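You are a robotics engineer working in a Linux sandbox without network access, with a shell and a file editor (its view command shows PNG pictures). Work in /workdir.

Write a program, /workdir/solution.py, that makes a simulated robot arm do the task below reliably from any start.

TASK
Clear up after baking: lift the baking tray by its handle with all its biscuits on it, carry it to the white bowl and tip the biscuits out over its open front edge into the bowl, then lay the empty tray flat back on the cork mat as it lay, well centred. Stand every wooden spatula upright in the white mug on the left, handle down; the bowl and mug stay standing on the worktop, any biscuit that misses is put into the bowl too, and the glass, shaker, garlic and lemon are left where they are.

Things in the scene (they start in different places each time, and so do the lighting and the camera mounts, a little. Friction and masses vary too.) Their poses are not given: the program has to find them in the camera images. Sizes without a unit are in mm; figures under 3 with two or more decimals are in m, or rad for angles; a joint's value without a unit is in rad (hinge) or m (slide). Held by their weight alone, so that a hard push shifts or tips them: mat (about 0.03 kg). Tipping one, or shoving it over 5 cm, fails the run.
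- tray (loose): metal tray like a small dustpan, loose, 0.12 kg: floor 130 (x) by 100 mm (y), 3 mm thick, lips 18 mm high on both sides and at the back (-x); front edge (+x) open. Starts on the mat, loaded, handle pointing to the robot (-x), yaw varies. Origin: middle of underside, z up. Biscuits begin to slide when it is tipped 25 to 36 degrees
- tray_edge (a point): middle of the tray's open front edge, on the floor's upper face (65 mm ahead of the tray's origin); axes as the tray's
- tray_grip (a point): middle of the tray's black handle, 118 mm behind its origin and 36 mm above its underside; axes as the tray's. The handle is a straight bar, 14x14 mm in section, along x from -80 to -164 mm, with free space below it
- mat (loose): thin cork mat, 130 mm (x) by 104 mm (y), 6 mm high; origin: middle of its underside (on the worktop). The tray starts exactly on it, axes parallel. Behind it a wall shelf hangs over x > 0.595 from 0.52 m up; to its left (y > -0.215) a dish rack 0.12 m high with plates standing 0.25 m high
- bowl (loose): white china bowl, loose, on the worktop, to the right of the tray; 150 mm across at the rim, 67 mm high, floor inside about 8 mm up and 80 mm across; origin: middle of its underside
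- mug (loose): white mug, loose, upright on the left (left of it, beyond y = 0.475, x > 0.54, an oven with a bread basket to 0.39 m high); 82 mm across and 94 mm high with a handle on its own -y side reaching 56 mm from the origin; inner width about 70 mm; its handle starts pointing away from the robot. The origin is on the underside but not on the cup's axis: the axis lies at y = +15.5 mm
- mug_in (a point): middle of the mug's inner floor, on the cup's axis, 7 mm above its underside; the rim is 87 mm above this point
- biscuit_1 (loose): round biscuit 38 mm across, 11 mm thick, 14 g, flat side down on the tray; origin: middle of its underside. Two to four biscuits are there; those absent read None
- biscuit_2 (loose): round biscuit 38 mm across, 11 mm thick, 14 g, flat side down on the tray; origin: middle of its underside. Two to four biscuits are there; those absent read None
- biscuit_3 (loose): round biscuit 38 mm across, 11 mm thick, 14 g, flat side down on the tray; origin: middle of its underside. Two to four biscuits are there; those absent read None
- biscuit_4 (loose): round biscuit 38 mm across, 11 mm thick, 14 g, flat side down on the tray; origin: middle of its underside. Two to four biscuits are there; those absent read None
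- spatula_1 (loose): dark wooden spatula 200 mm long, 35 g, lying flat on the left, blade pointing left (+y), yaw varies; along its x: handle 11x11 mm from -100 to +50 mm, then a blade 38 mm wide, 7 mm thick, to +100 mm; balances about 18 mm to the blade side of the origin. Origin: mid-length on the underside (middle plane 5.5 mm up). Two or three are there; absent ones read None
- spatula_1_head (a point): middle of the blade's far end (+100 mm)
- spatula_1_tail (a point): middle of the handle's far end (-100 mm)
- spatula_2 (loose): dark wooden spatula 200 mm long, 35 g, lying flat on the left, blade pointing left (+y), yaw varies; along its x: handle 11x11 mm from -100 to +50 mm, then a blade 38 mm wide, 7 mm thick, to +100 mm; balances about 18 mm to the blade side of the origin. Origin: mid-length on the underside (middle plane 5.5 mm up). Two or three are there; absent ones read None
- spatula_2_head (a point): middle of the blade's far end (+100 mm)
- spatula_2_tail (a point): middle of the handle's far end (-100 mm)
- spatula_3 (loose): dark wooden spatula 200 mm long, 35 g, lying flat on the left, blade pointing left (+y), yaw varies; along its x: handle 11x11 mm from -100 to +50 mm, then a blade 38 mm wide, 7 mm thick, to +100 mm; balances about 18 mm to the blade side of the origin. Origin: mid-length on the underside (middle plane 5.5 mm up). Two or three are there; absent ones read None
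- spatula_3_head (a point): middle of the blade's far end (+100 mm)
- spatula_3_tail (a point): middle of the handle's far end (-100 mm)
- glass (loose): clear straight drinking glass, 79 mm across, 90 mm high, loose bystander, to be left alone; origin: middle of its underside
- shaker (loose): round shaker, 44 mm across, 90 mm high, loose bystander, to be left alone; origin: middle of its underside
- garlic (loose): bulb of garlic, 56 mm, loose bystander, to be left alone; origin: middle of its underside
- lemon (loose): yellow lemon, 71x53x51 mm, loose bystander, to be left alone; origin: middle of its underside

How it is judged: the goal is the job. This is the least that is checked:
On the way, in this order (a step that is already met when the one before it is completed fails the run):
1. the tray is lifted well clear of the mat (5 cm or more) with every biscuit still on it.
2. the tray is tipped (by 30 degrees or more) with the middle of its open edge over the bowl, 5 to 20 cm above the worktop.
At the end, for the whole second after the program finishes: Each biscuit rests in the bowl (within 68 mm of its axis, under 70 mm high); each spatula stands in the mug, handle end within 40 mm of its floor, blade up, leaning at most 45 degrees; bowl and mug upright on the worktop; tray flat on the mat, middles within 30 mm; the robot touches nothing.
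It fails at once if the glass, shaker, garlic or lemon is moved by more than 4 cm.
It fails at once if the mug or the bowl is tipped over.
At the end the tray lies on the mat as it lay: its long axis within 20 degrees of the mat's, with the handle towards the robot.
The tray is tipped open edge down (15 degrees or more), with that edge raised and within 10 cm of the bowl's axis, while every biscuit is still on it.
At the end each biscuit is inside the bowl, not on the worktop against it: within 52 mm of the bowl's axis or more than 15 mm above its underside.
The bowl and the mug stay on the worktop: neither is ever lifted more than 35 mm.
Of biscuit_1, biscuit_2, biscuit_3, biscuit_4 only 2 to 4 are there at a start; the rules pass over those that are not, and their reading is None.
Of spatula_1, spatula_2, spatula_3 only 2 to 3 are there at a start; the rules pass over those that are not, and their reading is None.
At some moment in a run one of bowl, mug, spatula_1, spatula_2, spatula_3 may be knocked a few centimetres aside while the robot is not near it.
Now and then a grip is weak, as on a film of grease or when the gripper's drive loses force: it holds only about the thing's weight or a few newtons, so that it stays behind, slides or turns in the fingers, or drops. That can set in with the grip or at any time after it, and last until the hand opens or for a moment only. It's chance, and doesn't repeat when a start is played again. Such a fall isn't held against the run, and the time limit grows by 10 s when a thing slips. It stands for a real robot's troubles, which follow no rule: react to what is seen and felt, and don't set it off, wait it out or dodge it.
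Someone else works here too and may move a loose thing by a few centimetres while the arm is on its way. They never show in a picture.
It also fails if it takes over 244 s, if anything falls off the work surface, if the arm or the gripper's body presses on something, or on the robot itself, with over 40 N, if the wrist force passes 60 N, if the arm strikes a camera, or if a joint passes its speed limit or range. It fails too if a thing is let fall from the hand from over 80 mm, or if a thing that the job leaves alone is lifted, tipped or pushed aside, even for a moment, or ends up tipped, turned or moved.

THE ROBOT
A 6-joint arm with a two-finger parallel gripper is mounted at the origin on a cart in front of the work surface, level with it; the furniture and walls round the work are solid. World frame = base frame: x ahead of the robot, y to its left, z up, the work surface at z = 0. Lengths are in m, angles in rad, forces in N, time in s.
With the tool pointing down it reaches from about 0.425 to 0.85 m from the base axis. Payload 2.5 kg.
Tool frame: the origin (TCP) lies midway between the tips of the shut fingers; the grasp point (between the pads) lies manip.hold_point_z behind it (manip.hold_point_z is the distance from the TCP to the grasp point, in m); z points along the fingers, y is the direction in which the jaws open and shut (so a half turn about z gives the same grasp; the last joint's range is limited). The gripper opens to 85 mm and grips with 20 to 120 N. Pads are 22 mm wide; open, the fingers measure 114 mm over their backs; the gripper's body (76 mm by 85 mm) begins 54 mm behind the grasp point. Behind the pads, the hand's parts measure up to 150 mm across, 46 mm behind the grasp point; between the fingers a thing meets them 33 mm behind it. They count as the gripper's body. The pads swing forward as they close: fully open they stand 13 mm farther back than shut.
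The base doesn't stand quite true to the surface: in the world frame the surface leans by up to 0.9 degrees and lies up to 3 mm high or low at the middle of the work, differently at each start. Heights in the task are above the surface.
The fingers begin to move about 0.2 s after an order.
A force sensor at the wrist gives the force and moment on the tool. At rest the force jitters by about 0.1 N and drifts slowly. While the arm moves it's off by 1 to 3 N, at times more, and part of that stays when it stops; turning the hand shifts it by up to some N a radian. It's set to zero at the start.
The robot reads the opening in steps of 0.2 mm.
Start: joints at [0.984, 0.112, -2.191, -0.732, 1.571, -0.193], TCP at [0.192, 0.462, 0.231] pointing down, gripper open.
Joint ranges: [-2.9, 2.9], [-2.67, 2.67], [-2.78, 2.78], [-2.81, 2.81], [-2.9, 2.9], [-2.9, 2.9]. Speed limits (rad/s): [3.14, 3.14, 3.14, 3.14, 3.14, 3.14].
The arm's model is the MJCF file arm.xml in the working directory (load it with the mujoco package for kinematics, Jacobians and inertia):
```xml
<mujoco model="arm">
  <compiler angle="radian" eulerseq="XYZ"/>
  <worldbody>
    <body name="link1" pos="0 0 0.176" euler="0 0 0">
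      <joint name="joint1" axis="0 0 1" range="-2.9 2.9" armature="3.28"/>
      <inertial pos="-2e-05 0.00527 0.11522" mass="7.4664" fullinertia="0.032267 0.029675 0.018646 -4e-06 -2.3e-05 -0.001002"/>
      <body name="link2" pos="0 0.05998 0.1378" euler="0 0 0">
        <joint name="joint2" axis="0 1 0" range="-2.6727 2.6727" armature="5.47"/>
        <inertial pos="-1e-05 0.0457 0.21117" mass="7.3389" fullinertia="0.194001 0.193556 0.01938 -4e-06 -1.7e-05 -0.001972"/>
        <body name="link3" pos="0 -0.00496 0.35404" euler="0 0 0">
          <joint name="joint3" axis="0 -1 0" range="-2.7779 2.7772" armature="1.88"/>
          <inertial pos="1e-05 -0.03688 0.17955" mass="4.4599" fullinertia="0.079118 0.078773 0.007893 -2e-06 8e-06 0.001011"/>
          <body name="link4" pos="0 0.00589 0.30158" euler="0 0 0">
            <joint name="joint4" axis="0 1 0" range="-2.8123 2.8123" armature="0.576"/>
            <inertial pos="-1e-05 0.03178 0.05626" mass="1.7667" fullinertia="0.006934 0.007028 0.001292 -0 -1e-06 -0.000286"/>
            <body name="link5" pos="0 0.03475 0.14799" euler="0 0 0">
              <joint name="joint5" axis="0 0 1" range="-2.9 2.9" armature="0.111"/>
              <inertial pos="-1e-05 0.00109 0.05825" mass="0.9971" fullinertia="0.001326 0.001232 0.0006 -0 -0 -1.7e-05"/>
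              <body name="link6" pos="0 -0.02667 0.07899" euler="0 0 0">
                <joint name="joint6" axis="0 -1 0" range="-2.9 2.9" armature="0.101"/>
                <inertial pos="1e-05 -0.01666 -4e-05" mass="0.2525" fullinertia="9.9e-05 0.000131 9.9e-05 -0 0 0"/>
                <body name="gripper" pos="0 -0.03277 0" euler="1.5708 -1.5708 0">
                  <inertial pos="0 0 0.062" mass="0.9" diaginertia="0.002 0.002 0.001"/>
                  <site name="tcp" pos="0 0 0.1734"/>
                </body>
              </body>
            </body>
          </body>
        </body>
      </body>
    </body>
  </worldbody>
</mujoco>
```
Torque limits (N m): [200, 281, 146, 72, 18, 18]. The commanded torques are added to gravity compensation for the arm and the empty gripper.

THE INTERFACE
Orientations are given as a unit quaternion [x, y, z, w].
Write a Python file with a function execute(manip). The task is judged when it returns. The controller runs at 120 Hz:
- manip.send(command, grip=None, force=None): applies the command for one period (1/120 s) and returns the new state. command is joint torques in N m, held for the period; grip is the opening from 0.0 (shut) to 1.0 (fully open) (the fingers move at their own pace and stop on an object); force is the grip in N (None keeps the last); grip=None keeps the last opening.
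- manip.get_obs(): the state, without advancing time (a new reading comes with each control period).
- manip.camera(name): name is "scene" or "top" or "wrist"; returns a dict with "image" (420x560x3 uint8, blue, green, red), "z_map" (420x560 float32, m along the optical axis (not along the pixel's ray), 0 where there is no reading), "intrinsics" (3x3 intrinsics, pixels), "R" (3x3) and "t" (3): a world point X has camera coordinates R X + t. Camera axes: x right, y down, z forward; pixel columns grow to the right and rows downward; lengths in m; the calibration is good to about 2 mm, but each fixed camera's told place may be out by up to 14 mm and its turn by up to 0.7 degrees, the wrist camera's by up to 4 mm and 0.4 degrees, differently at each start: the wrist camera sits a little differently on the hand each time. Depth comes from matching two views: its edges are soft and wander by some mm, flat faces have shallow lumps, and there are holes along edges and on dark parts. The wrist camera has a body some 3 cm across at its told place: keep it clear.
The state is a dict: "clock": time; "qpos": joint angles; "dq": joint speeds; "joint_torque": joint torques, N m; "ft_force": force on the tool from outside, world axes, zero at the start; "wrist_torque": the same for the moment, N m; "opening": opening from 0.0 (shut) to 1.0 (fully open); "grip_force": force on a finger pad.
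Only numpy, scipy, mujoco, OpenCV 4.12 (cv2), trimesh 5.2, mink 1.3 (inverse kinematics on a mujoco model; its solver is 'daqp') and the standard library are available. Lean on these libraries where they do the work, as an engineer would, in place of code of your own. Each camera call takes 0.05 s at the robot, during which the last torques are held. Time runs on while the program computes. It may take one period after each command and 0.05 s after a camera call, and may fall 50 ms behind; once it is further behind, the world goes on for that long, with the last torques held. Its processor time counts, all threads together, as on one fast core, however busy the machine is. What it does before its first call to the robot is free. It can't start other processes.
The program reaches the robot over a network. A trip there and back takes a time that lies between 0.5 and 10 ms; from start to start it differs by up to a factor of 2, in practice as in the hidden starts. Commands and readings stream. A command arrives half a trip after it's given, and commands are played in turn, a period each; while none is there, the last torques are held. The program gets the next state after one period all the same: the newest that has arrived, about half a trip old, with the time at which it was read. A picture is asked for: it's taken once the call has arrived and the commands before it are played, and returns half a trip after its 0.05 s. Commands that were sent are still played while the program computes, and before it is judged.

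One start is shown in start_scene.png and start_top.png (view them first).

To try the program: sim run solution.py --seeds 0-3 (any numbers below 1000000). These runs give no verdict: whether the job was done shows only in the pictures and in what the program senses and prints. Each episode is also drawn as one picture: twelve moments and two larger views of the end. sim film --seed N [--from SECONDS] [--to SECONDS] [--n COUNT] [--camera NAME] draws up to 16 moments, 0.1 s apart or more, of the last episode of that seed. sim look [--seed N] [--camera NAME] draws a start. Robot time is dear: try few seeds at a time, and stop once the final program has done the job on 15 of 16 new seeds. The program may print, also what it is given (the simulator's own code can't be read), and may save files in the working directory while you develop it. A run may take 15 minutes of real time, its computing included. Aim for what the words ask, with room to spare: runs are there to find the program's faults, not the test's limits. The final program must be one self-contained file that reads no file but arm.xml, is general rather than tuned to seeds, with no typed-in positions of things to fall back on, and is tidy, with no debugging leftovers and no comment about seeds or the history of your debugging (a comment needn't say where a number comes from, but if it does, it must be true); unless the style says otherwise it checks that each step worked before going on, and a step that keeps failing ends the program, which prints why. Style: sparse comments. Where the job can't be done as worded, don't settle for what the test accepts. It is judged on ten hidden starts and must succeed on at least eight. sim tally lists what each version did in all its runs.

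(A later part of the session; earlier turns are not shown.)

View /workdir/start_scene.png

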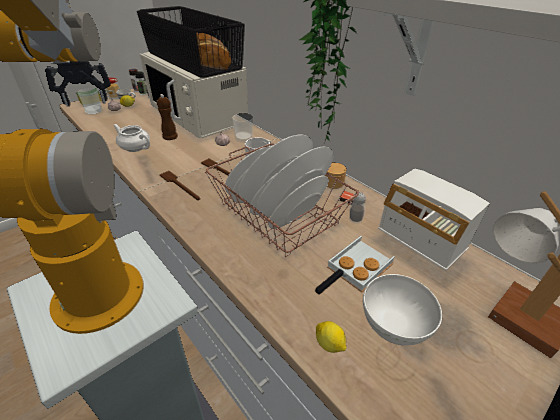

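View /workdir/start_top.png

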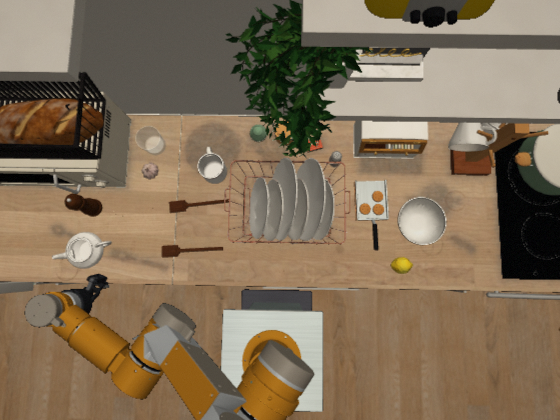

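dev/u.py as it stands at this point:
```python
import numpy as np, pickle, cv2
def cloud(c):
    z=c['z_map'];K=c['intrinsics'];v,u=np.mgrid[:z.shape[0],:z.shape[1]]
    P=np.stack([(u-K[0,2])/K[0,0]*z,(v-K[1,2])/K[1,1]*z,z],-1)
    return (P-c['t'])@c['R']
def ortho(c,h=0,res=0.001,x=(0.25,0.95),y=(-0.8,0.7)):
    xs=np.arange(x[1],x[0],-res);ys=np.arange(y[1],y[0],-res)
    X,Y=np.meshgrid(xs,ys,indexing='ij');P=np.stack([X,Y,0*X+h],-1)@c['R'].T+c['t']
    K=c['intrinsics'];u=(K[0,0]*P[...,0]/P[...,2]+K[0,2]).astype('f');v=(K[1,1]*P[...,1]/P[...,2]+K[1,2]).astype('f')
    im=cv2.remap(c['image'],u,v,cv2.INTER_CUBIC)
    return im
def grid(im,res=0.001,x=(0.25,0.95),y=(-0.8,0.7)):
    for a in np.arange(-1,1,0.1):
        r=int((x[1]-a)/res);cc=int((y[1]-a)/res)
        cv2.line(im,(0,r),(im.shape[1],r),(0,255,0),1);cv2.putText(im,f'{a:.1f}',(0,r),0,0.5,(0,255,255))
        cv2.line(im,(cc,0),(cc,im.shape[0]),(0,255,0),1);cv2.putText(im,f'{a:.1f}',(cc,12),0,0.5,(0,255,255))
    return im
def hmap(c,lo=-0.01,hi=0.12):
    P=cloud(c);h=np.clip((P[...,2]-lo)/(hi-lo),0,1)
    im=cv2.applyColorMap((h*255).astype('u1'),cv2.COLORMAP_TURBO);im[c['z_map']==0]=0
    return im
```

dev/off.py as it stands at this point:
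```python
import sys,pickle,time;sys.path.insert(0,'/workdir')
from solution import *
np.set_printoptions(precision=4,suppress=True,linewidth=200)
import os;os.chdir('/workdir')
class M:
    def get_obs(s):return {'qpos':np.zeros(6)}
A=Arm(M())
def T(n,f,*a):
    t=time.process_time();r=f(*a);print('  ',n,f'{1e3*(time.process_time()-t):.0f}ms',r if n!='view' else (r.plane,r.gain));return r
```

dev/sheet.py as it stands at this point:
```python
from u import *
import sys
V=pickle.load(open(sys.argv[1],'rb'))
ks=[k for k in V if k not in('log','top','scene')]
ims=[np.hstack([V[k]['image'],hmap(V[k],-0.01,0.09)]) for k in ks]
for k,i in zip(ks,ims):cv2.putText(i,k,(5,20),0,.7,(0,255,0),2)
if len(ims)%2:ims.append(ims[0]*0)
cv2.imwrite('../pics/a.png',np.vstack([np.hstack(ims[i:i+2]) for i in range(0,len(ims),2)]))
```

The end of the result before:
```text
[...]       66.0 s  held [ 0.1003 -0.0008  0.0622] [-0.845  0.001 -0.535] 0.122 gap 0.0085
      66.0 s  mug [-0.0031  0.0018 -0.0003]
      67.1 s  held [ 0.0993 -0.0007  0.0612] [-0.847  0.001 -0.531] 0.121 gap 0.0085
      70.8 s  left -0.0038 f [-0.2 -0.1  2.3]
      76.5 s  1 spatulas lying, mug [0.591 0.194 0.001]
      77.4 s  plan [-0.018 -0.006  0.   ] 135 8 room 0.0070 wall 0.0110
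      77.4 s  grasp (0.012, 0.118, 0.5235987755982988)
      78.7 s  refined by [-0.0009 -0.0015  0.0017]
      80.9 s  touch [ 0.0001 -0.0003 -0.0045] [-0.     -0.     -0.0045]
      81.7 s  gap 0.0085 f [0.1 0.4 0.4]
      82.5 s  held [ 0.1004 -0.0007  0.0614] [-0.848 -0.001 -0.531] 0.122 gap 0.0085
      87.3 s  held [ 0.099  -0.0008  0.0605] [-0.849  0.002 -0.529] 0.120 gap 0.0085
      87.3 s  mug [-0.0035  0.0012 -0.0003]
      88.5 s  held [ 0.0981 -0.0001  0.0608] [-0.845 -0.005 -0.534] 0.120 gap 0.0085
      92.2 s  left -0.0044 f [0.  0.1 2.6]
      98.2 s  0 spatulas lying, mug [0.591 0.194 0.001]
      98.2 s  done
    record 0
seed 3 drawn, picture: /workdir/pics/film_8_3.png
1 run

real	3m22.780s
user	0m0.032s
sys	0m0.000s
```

```bash
cd /workdir/dev; cat > sheet.py <<'E'
from u import *
import sys
r=pickle.load(open(f'../data/r{sys.argv[1]}.pkl','rb'))['shots']
a,b=(float(x) for x in sys.argv[2:4]) if len(sys.argv)>2 else (0,999)
ims=[]
for i,(t,n,c,p) in enumerate(r):
    if a<=t<=b:
        im=cv2.resize(c['image'],(392,294),interpolation=cv2.INTER_AREA);cv2.putText(im,f'{i} {t:.1f}',(5,20),0,.6,(0,255,0),2);ims.append(im)
while len(ims)%5:ims.append(ims[0]*0)
cv2.imwrite('../pics/a.png',np.vstack([np.hstack(ims[i:i+5]) for i in range(0,len(ims),5)]))
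E
python sheet.py 0; python -c "
from off import *
L=pickle.load(open('data/r0.pkl','rb'))['log']
print(L[(L[:,0]>5.6)&(L[:,0]<8.2)][::8][:,[0,13,14,15,16,17,18,19,20,21]])
print(L[(L[:,0]>13)&(L[:,0]<29)][::24][:,[0,13,14,15,16,17,18,19,20,21]])
"
```

View /workdir/pics/a.png

View /workdir/pics/film_8_3.png

```text
[[ 5.6083  0.2383 -0.2756  0.3432 -0.0237  0.0198  0.      0.5297  0.      0.5294]
 [ 5.675   0.0773 -0.2001  0.7299 -0.0197  0.0253 -0.0047  0.5297  0.      0.5294]
 [ 5.7417 -0.1935  0.3035  0.7206 -0.0101  0.0129 -0.0055  0.5297  0.      0.5294]
 [ 5.8083 -0.1038 -0.1259  0.2445 -0.0133  0.0168 -0.0041  0.5297  0.      0.5294]
 [ 5.875  -0.5634  0.8604 -0.0125 -0.0091  0.0229  0.0009  0.5297  0.      0.5294]
 [ 5.9417  0.419   0.4083  0.2512 -0.0314  0.0073  0.0011  0.5297  0.      0.5294]
 [ 6.0083 -0.9592 -0.2021 -0.9142 -0.0013  0.0215  0.0021  0.5297  0.      0.5294]
 [ 6.075   0.0104 -0.621  -0.1805 -0.02    0.0096 -0.0033  0.5297  0.      0.5294]
 [ 6.1417 -0.1336 -0.9916 -0.3483 -0.0074  0.0194  0.0027  0.5297  0.      0.5294]
 [ 6.2083 -0.4059 -0.7465 -0.0593 -0.0216  0.0282 -0.0024  0.5297  0.      0.5294]
 [ 6.275  -0.0683  0.2494 -0.8286 -0.0214  0.0185 -0.0067  0.5297  0.      0.5294]
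 [ 6.3417 -0.2706 -0.0712 -0.8591 -0.0284  0.0207 -0.0044  0.5297  0.      0.5294]
 [ 6.4083  0.4949  0.2842 -0.7832 -0.0154  0.0231 -0.0067  0.5297  0.      0.5294]
 [ 6.475  -0.1003 -0.4168 -0.2943 -0.0263  0.0176  0.0008  0.5297  0.      0.5294]
 [ 6.5417 -0.1753  0.0186 -0.4382 -0.0164  0.0239  0.0054  0.5297  0.      0.5294]
 [ 6.6083  0.049  -0.1741  0.1228 -0.03    0.0053 -0.0011  0.5297  0.      0.    ]
 [ 6.675  -0.1135 -0.0615 -0.0225 -0.0146  0.0289  0.0091  0.5297  0.      0.    ]
 [ 6.7417  0.0189 -0.1229  0.0911 -0.0219  0.0142 -0.0066  0.5297  0.      0.    ]
 [ 6.8083  0.0192  0.0597  0.0314 -0.0237  0.0198  0.0004  0.4591  0.      0.    ]
 [ 6.875  -0.1446 -0.0819 -0.0335 -0.0241  0.0256 -0.008   0.345   0.      0.    ]
 [ 6.9417 -0.1721 -0.0924 -0.1127 -0.0129  0.0228 -0.0029  0.2282  0.      0.    ]
 [ 7.0083 -1.3215  0.4235  3.002   0.1098  0.2408  0.0458  0.1413 97.5062  0.    ]
 [ 7.075  -1.7096  0.1238  3.1578  0.0477  0.2626  0.0368  0.1413 97.4781  0.    ]
 [ 7.1417 -2.322   0.6769  3.7649  0.1297  0.3516  0.0425  0.1413 97.5103  0.    ]
 [ 7.2083 -1.2723 -0.0988  2.2398 -0.0376  0.2151 -0.0535  0.1413 97.4911  0.    ]
 [ 7.275   0.1225 -0.245  -1.6434 -0.0859 -0.0184 -0.0298  0.1576 30.198   0.    ]
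 [ 7.3417 -0.1503 -0.5095 -0.9774 -0.0249  0.0354  0.0167  0.163   6.8011  0.    ]
 [ 7.4083  0.066   0.1375 -1.3894  0.0025  0.023   0.0301  0.163   5.5203  0.    ]
 [ 7.475   0.4542  0.0593 -0.4456 -0.0494  0.017   0.0144  0.163   4.6587  0.    ]
 [ 7.5417  0.4679 -0.5733 -0.4124 -0.0723  0.0112 -0.005   0.163   3.7609  0.    ]
 [ 7.6083 -0.2078 -0.4603 -0.0284 -0.0844  0.0162 -0.0201  0.1603  4.4918  0.    ]
 [ 7.675  -0.0489 -0.5809 -0.1207 -0.0692  0.0184 -0.0083  0.1576  5.644   0.    ]
 [ 7.7417  0.0682 -0.3853  0.0804 -0.0242  0.0203 -0.0019  0.0842  0.      0.    ]
 [ 7.8083 -0.2593 -0.5093 -0.3095 -0.016   0.0321  0.0002  0.0027  0.      0.    ]
 [ 7.875   0.1041 -0.3519  0.0984 -0.0266  0.0121 -0.0049  0.      0.      0.    ]
 [ 7.9417 -0.1679 -0.1937 -0.1815 -0.009   0.017   0.0024  0.      0.      0.    ]
 [ 8.0583  0.1189 -0.1845 -0.1673 -0.016   0.0166 -0.0004  0.      0.      0.5294]
 [ 8.125   0.1297 -0.2928 -0.1923 -0.013   0.015  -0.0016  0.      0.      0.5294]
 [ 8.1917  0.0346 -0.407  -0.2415 -0.0235  0.0147  0.0031  0.      0.      0.5294]]
[[ 13.0083   0.1135   0.0594  -0.5332  -0.0244   0.0243  -0.0023   0.5297   0.       0.5294]
 [ 13.2083  -0.228    0.0536  -0.2767  -0.0113   0.03    -0.0016   0.5297   0.       0.5294]
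 [ 13.4083   0.0165  -0.3755  -0.1993  -0.0156   0.0143   0.005    0.5297   0.       0.    ]
 [ 13.6083  -0.0354  -0.1738  -0.5522  -0.019    0.0191   0.0048   0.2581   0.       0.    ]
 [ 13.8083  -1.7037   0.4463   3.1489   0.1388   0.2558   0.0294   0.1413  97.5129   0.    ]
 [ 14.0083  -0.4043  -0.1529  -2.245   -0.0165   0.1641   0.0157   0.1413  97.4659   0.    ]
 [ 14.2083  -0.328   -0.3794  -1.4866  -0.0293   0.1294  -0.0089   0.1413  97.5046   0.    ]
 [ 14.4083   0.1707  -0.2777  -1.3414  -0.009    0.1345  -0.0066   0.1413  97.5195   0.    ]
 [ 14.6083   0.0069  -0.2353  -1.66    -0.025    0.1498  -0.0078   0.1413  97.5169   0.    ]
 [ 14.8583  -0.0887  -0.7886  -1.9088  -0.0251   0.1351  -0.0047   0.1413  97.5283   0.    ]
 [ 15.0583  -0.4425  -0.7257  -2.0892   0.0169   0.1615   0.0145   0.1413  97.5293   0.    ]
 [ 15.2583  -0.5372  -0.1869  -1.5389  -0.0118   0.1215   0.0002   0.1413  97.5737   0.    ]
 [ 15.4583   0.152   -0.3674  -1.326   -0.0224   0.1124  -0.0223   0.1413  97.565    0.    ]
 [ 15.6583   0.2539  -0.1801  -1.6499   0.002    0.1265  -0.0056   0.1413  97.559    0.    ]
 [ 15.9083   0.3243  -0.1555  -1.798   -0.0232   0.1246  -0.0136   0.1413  97.5693   0.    ]
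 [ 16.1583  -0.2062   0.0077  -2.0083   0.0023   0.1413   0.0167   0.1413  97.5414   0.    ]
 [ 16.3583  -0.4125  -1.1315  -1.5967   0.0311   0.1361   0.0227   0.1413  97.5475   0.    ]
 [ 16.5583   0.4073  -0.6409  -1.4449   0.0501   0.1048   0.0074   0.1413  97.5582   0.    ]
 [ 16.7583   0.8625  -0.5836  -1.6184   0.0869   0.0727  -0.0193   0.1413  97.5528   0.    ]
 [ 16.9583   0.1142   0.3105  -1.1402   0.1093   0.0548  -0.0071   0.1413  97.5466   0.    ]
 [ 17.1583   0.1471  -0.2575  -1.5895   0.1032   0.0414   0.0111   0.1413  97.5438   0.    ]
 [ 17.4083   0.0795  -0.2194  -1.4548   0.1145   0.0483  -0.0062   0.1413  97.5698   0.    ]
 [ 17.6583   0.0106  -0.6246  -1.9909   0.1025   0.0237   0.0169   0.1413  97.5404   0.    ]
 [ 17.8583  -0.6661   0.6424  -1.9196   0.0918   0.0433  -0.0086   0.1413  97.5602   0.    ]
 [ 18.0583  -0.2955  -0.0024  -1.9463  -0.0044   0.0073   0.0079   0.1413  97.5561   0.    ]
 [ 18.2583   0.7653   0.3978  -2.059   -0.1316  -0.0376  -0.0108   0.1413  97.5701   0.    ]
 [ 18.4583  -0.074    0.056   -1.6242  -0.2327  -0.0617  -0.0099   0.1413  97.5708   0.    ]
 [ 18.6583  -0.1203   0.0254  -1.6365  -0.2575  -0.0898   0.0017   0.1413  97.5688   0.    ]
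 [ 18.8583  -0.0454   0.0556  -1.842   -0.2609  -0.0879  -0.0002   0.1413  97.5619   0.    ]
 [ 19.0583   0.1351  -0.1735  -1.6604  -0.2516  -0.0964  -0.0035   0.1413  97.5661   0.    ]
 [ 19.2583  -0.3065  -0.273   -1.3881  -0.2711  -0.0966   0.004    0.1413  97.5566   0.    ]
 [ 19.4583  -0.1489  -0.1224  -1.8938  -0.3172  -0.0867  -0.0081   0.1413  97.5653   0.    ]
 [ 19.6583  -0.0527  -0.1355  -1.2394  -0.3465  -0.1178  -0.0014   0.1413  97.5655   0.    ]
 [ 19.8583   0.3711  -0.1769  -1.6812  -0.3957  -0.1319  -0.0032   0.1413  97.5789   0.    ]
 [ 20.0583  -0.2395   0.1556  -1.8669  -0.4589  -0.1289  -0.0065   0.1413  97.5863   0.    ]
 [ 20.2583   0.0511  -0.5026  -1.9357  -0.5299  -0.1799  -0.0093   0.1413  97.6011   0.    ]
 [ 20.4583   0.0947  -0.6283  -1.7726  -0.5733  -0.1969  -0.0073   0.1413  97.606    0.    ]
 [ 20.6583  -0.1067  -0.6372  -1.7422  -0.6058  -0.1848  -0.0089   0.1413  97.6017   0.    ]
 [ 20.8583   0.0859  -0.5743  -1.3007  -0.6678  -0.218    0.0005   0.1413 101.6788   0.    ]
 [ 21.0583  -0.3474  -0.2141  -1.6264  -0.692   -0.2175  -0.0123   0.1413 101.6923   0.    ]
 [ 21.2583  -0.1797   0.0269  -1.3659  -0.713   -0.2341  -0.0137   0.1413 101.7151   0.    ]
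 [ 21.4583   0.0137  -0.1312  -1.0787  -0.7239  -0.2305  -0.0094   0.1413 101.6705   0.    ]
 [ 21.6583  -0.2262  -0.3201  -1.2831  -0.723   -0.2283  -0.0189   0.1413 101.6641   0.    ]
 [ 21.8583   0.0944  -0.1082  -1.3531  -0.7157  -0.2235  -0.0085   0.1413 101.6643   0.    ]
 [ 22.0583  -0.0603  -0.1194  -1.4759  -0.7178  -0.2411  -0.0073   0.1413 101.6634   0.    ]
 [ 22.2583  -0.0686  -0.0949  -1.239   -0.7165  -0.2333  -0.0052   0.1413 101.6625   0.    ]
 [ 22.4583  -0.5513  -0.0892  -0.8709  -0.7164  -0.2248  -0.0089   0.1413 101.6642   0.    ]
 [ 22.6583   0.3792  -0.2725  -0.6859  -0.6902  -0.2401  -0.023    0.1413 101.642    0.    ]
 [ 22.8583   0.2662  -0.5879  -1.6095  -0.6303  -0.2174  -0.0095   0.1413 101.6356   0.    ]
 [ 23.0583  -0.2768   0.1487  -1.273   -0.5591  -0.1869  -0.0106   0.1413 101.6253   0.    ]
 [ 23.2583   0.0142   0.0842  -0.9403  -0.4571  -0.1537  -0.0126   0.1413 101.6149   0.    ]
 [ 23.4583   0.0462   0.5831  -1.2133  -0.2973  -0.1005  -0.0094   0.1413 101.6036   0.    ]
 [ 23.6583   0.319    0.0741  -0.6028  -0.1747  -0.0661  -0.0047   0.1413 101.597    0.    ]
 [ 23.8583   0.3823   0.5921  -1.3766  -0.1     -0.0254  -0.0124   0.1413 101.5933   0.    ]
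 [ 24.0583   0.3202   0.5213  -1.543   -0.0112   0.0162  -0.0064   0.1413 101.5911   0.    ]
 [ 24.2583   0.0009   0.2459  -1.3547   0.0536   0.0278  -0.005    0.1413 101.5901   0.    ]
 [ 24.4583  -0.1361  -0.0918  -1.1109   0.0633   0.0202   0.006    0.1413 101.5901   0.    ]
 [ 24.6583  -0.0709  -0.1352  -1.0578   0.0611   0.023    0.0065   0.1413 101.5902   0.    ]
 [ 24.9083   0.0936  -0.1654  -1.218    0.0598   0.034   -0.0084   0.1413 101.5902   0.    ]
 [ 25.1083   0.4746   0.7575  -1.3229   0.1055   0.0532  -0.0013   0.1413 101.5921   0.    ]
 [ 25.3083  -0.2382  -0.8636  -0.3399   0.0513   0.0666   0.0014   0.1413 101.5989   0.    ]
 [ 25.5083  -0.2466  -0.7964  -0.7614   0.0365   0.0749   0.0031   0.1413 101.6014   0.    ]
 [ 25.7083  -0.2688  -0.6313  -1.4673  -0.0086   0.0989   0.0001   0.1413 101.5997   0.    ]
 [ 25.9083   0.2236  -0.5393  -0.8278  -0.0186   0.1149   0.0156   0.1413 101.5984   0.    ]
 [ 26.1083   0.0159  -0.0195  -1.3535  -0.0143   0.1075   0.0057   0.1413 101.5967   0.    ]
 [ 26.3583   0.2063  -0.064   -0.9204  -0.0281   0.0863   0.       0.1413 101.5965   0.    ]
 [ 26.5583  -0.5753  -0.2971  -0.1641  -0.0319   0.0873   0.0069   0.1413 101.598    0.    ]
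 [ 26.7583   0.6422  -0.1049  -1.4376  -0.0222   0.107    0.0044   0.1413 101.596    0.    ]
 [ 26.9583   0.3599  -0.2104  -2.1466  -0.0245   0.1016   0.0063   0.1413 101.5948   0.    ]
 [ 27.1583  -0.0935  -0.3255  -1.4866  -0.0087   0.1011   0.0013   0.1413 101.595    0.    ]
 [ 27.3583   0.1156  -0.26    -1.2947  -0.0297   0.1057   0.0054   0.1413 101.5954   0.    ]
 [ 27.5583   0.0065   0.0515  -1.8675  -0.0132   0.118    0.0071   0.1413 101.5952   0.    ]
 [ 27.7583   0.0017  -0.4629  -1.1342  -0.024    0.1108  -0.0056   0.1413 101.5953   0.    ]
 [ 27.9583  -0.8873   0.0766   0.6081   0.0115   0.0267   0.0378   0.1413 101.8441   0.    ]
 [ 28.1583  -0.045   -0.1103   0.3241  -0.0427  -0.1345   0.0192   0.1413 101.7864   0.5294]
 [ 28.3583  -0.1566  -0.1087  -0.0147  -0.0149   0.0229  -0.0059   0.4265   0.       0.5294]
 [ 28.5583  -0.0145  -0.1834  -0.1178  -0.0253   0.018    0.0028   0.5297   0.       0.5294]
 [ 28.7583   0.355    0.0501  -1.0252  -0.0167   0.0198  -0.0062   0.5297   0.       0.5294]
 [ 28.9583   0.1959  -0.7167  -1.4401  -0.0142   0.0205  -0.0024   0.5297   0.       0.5294]]
```

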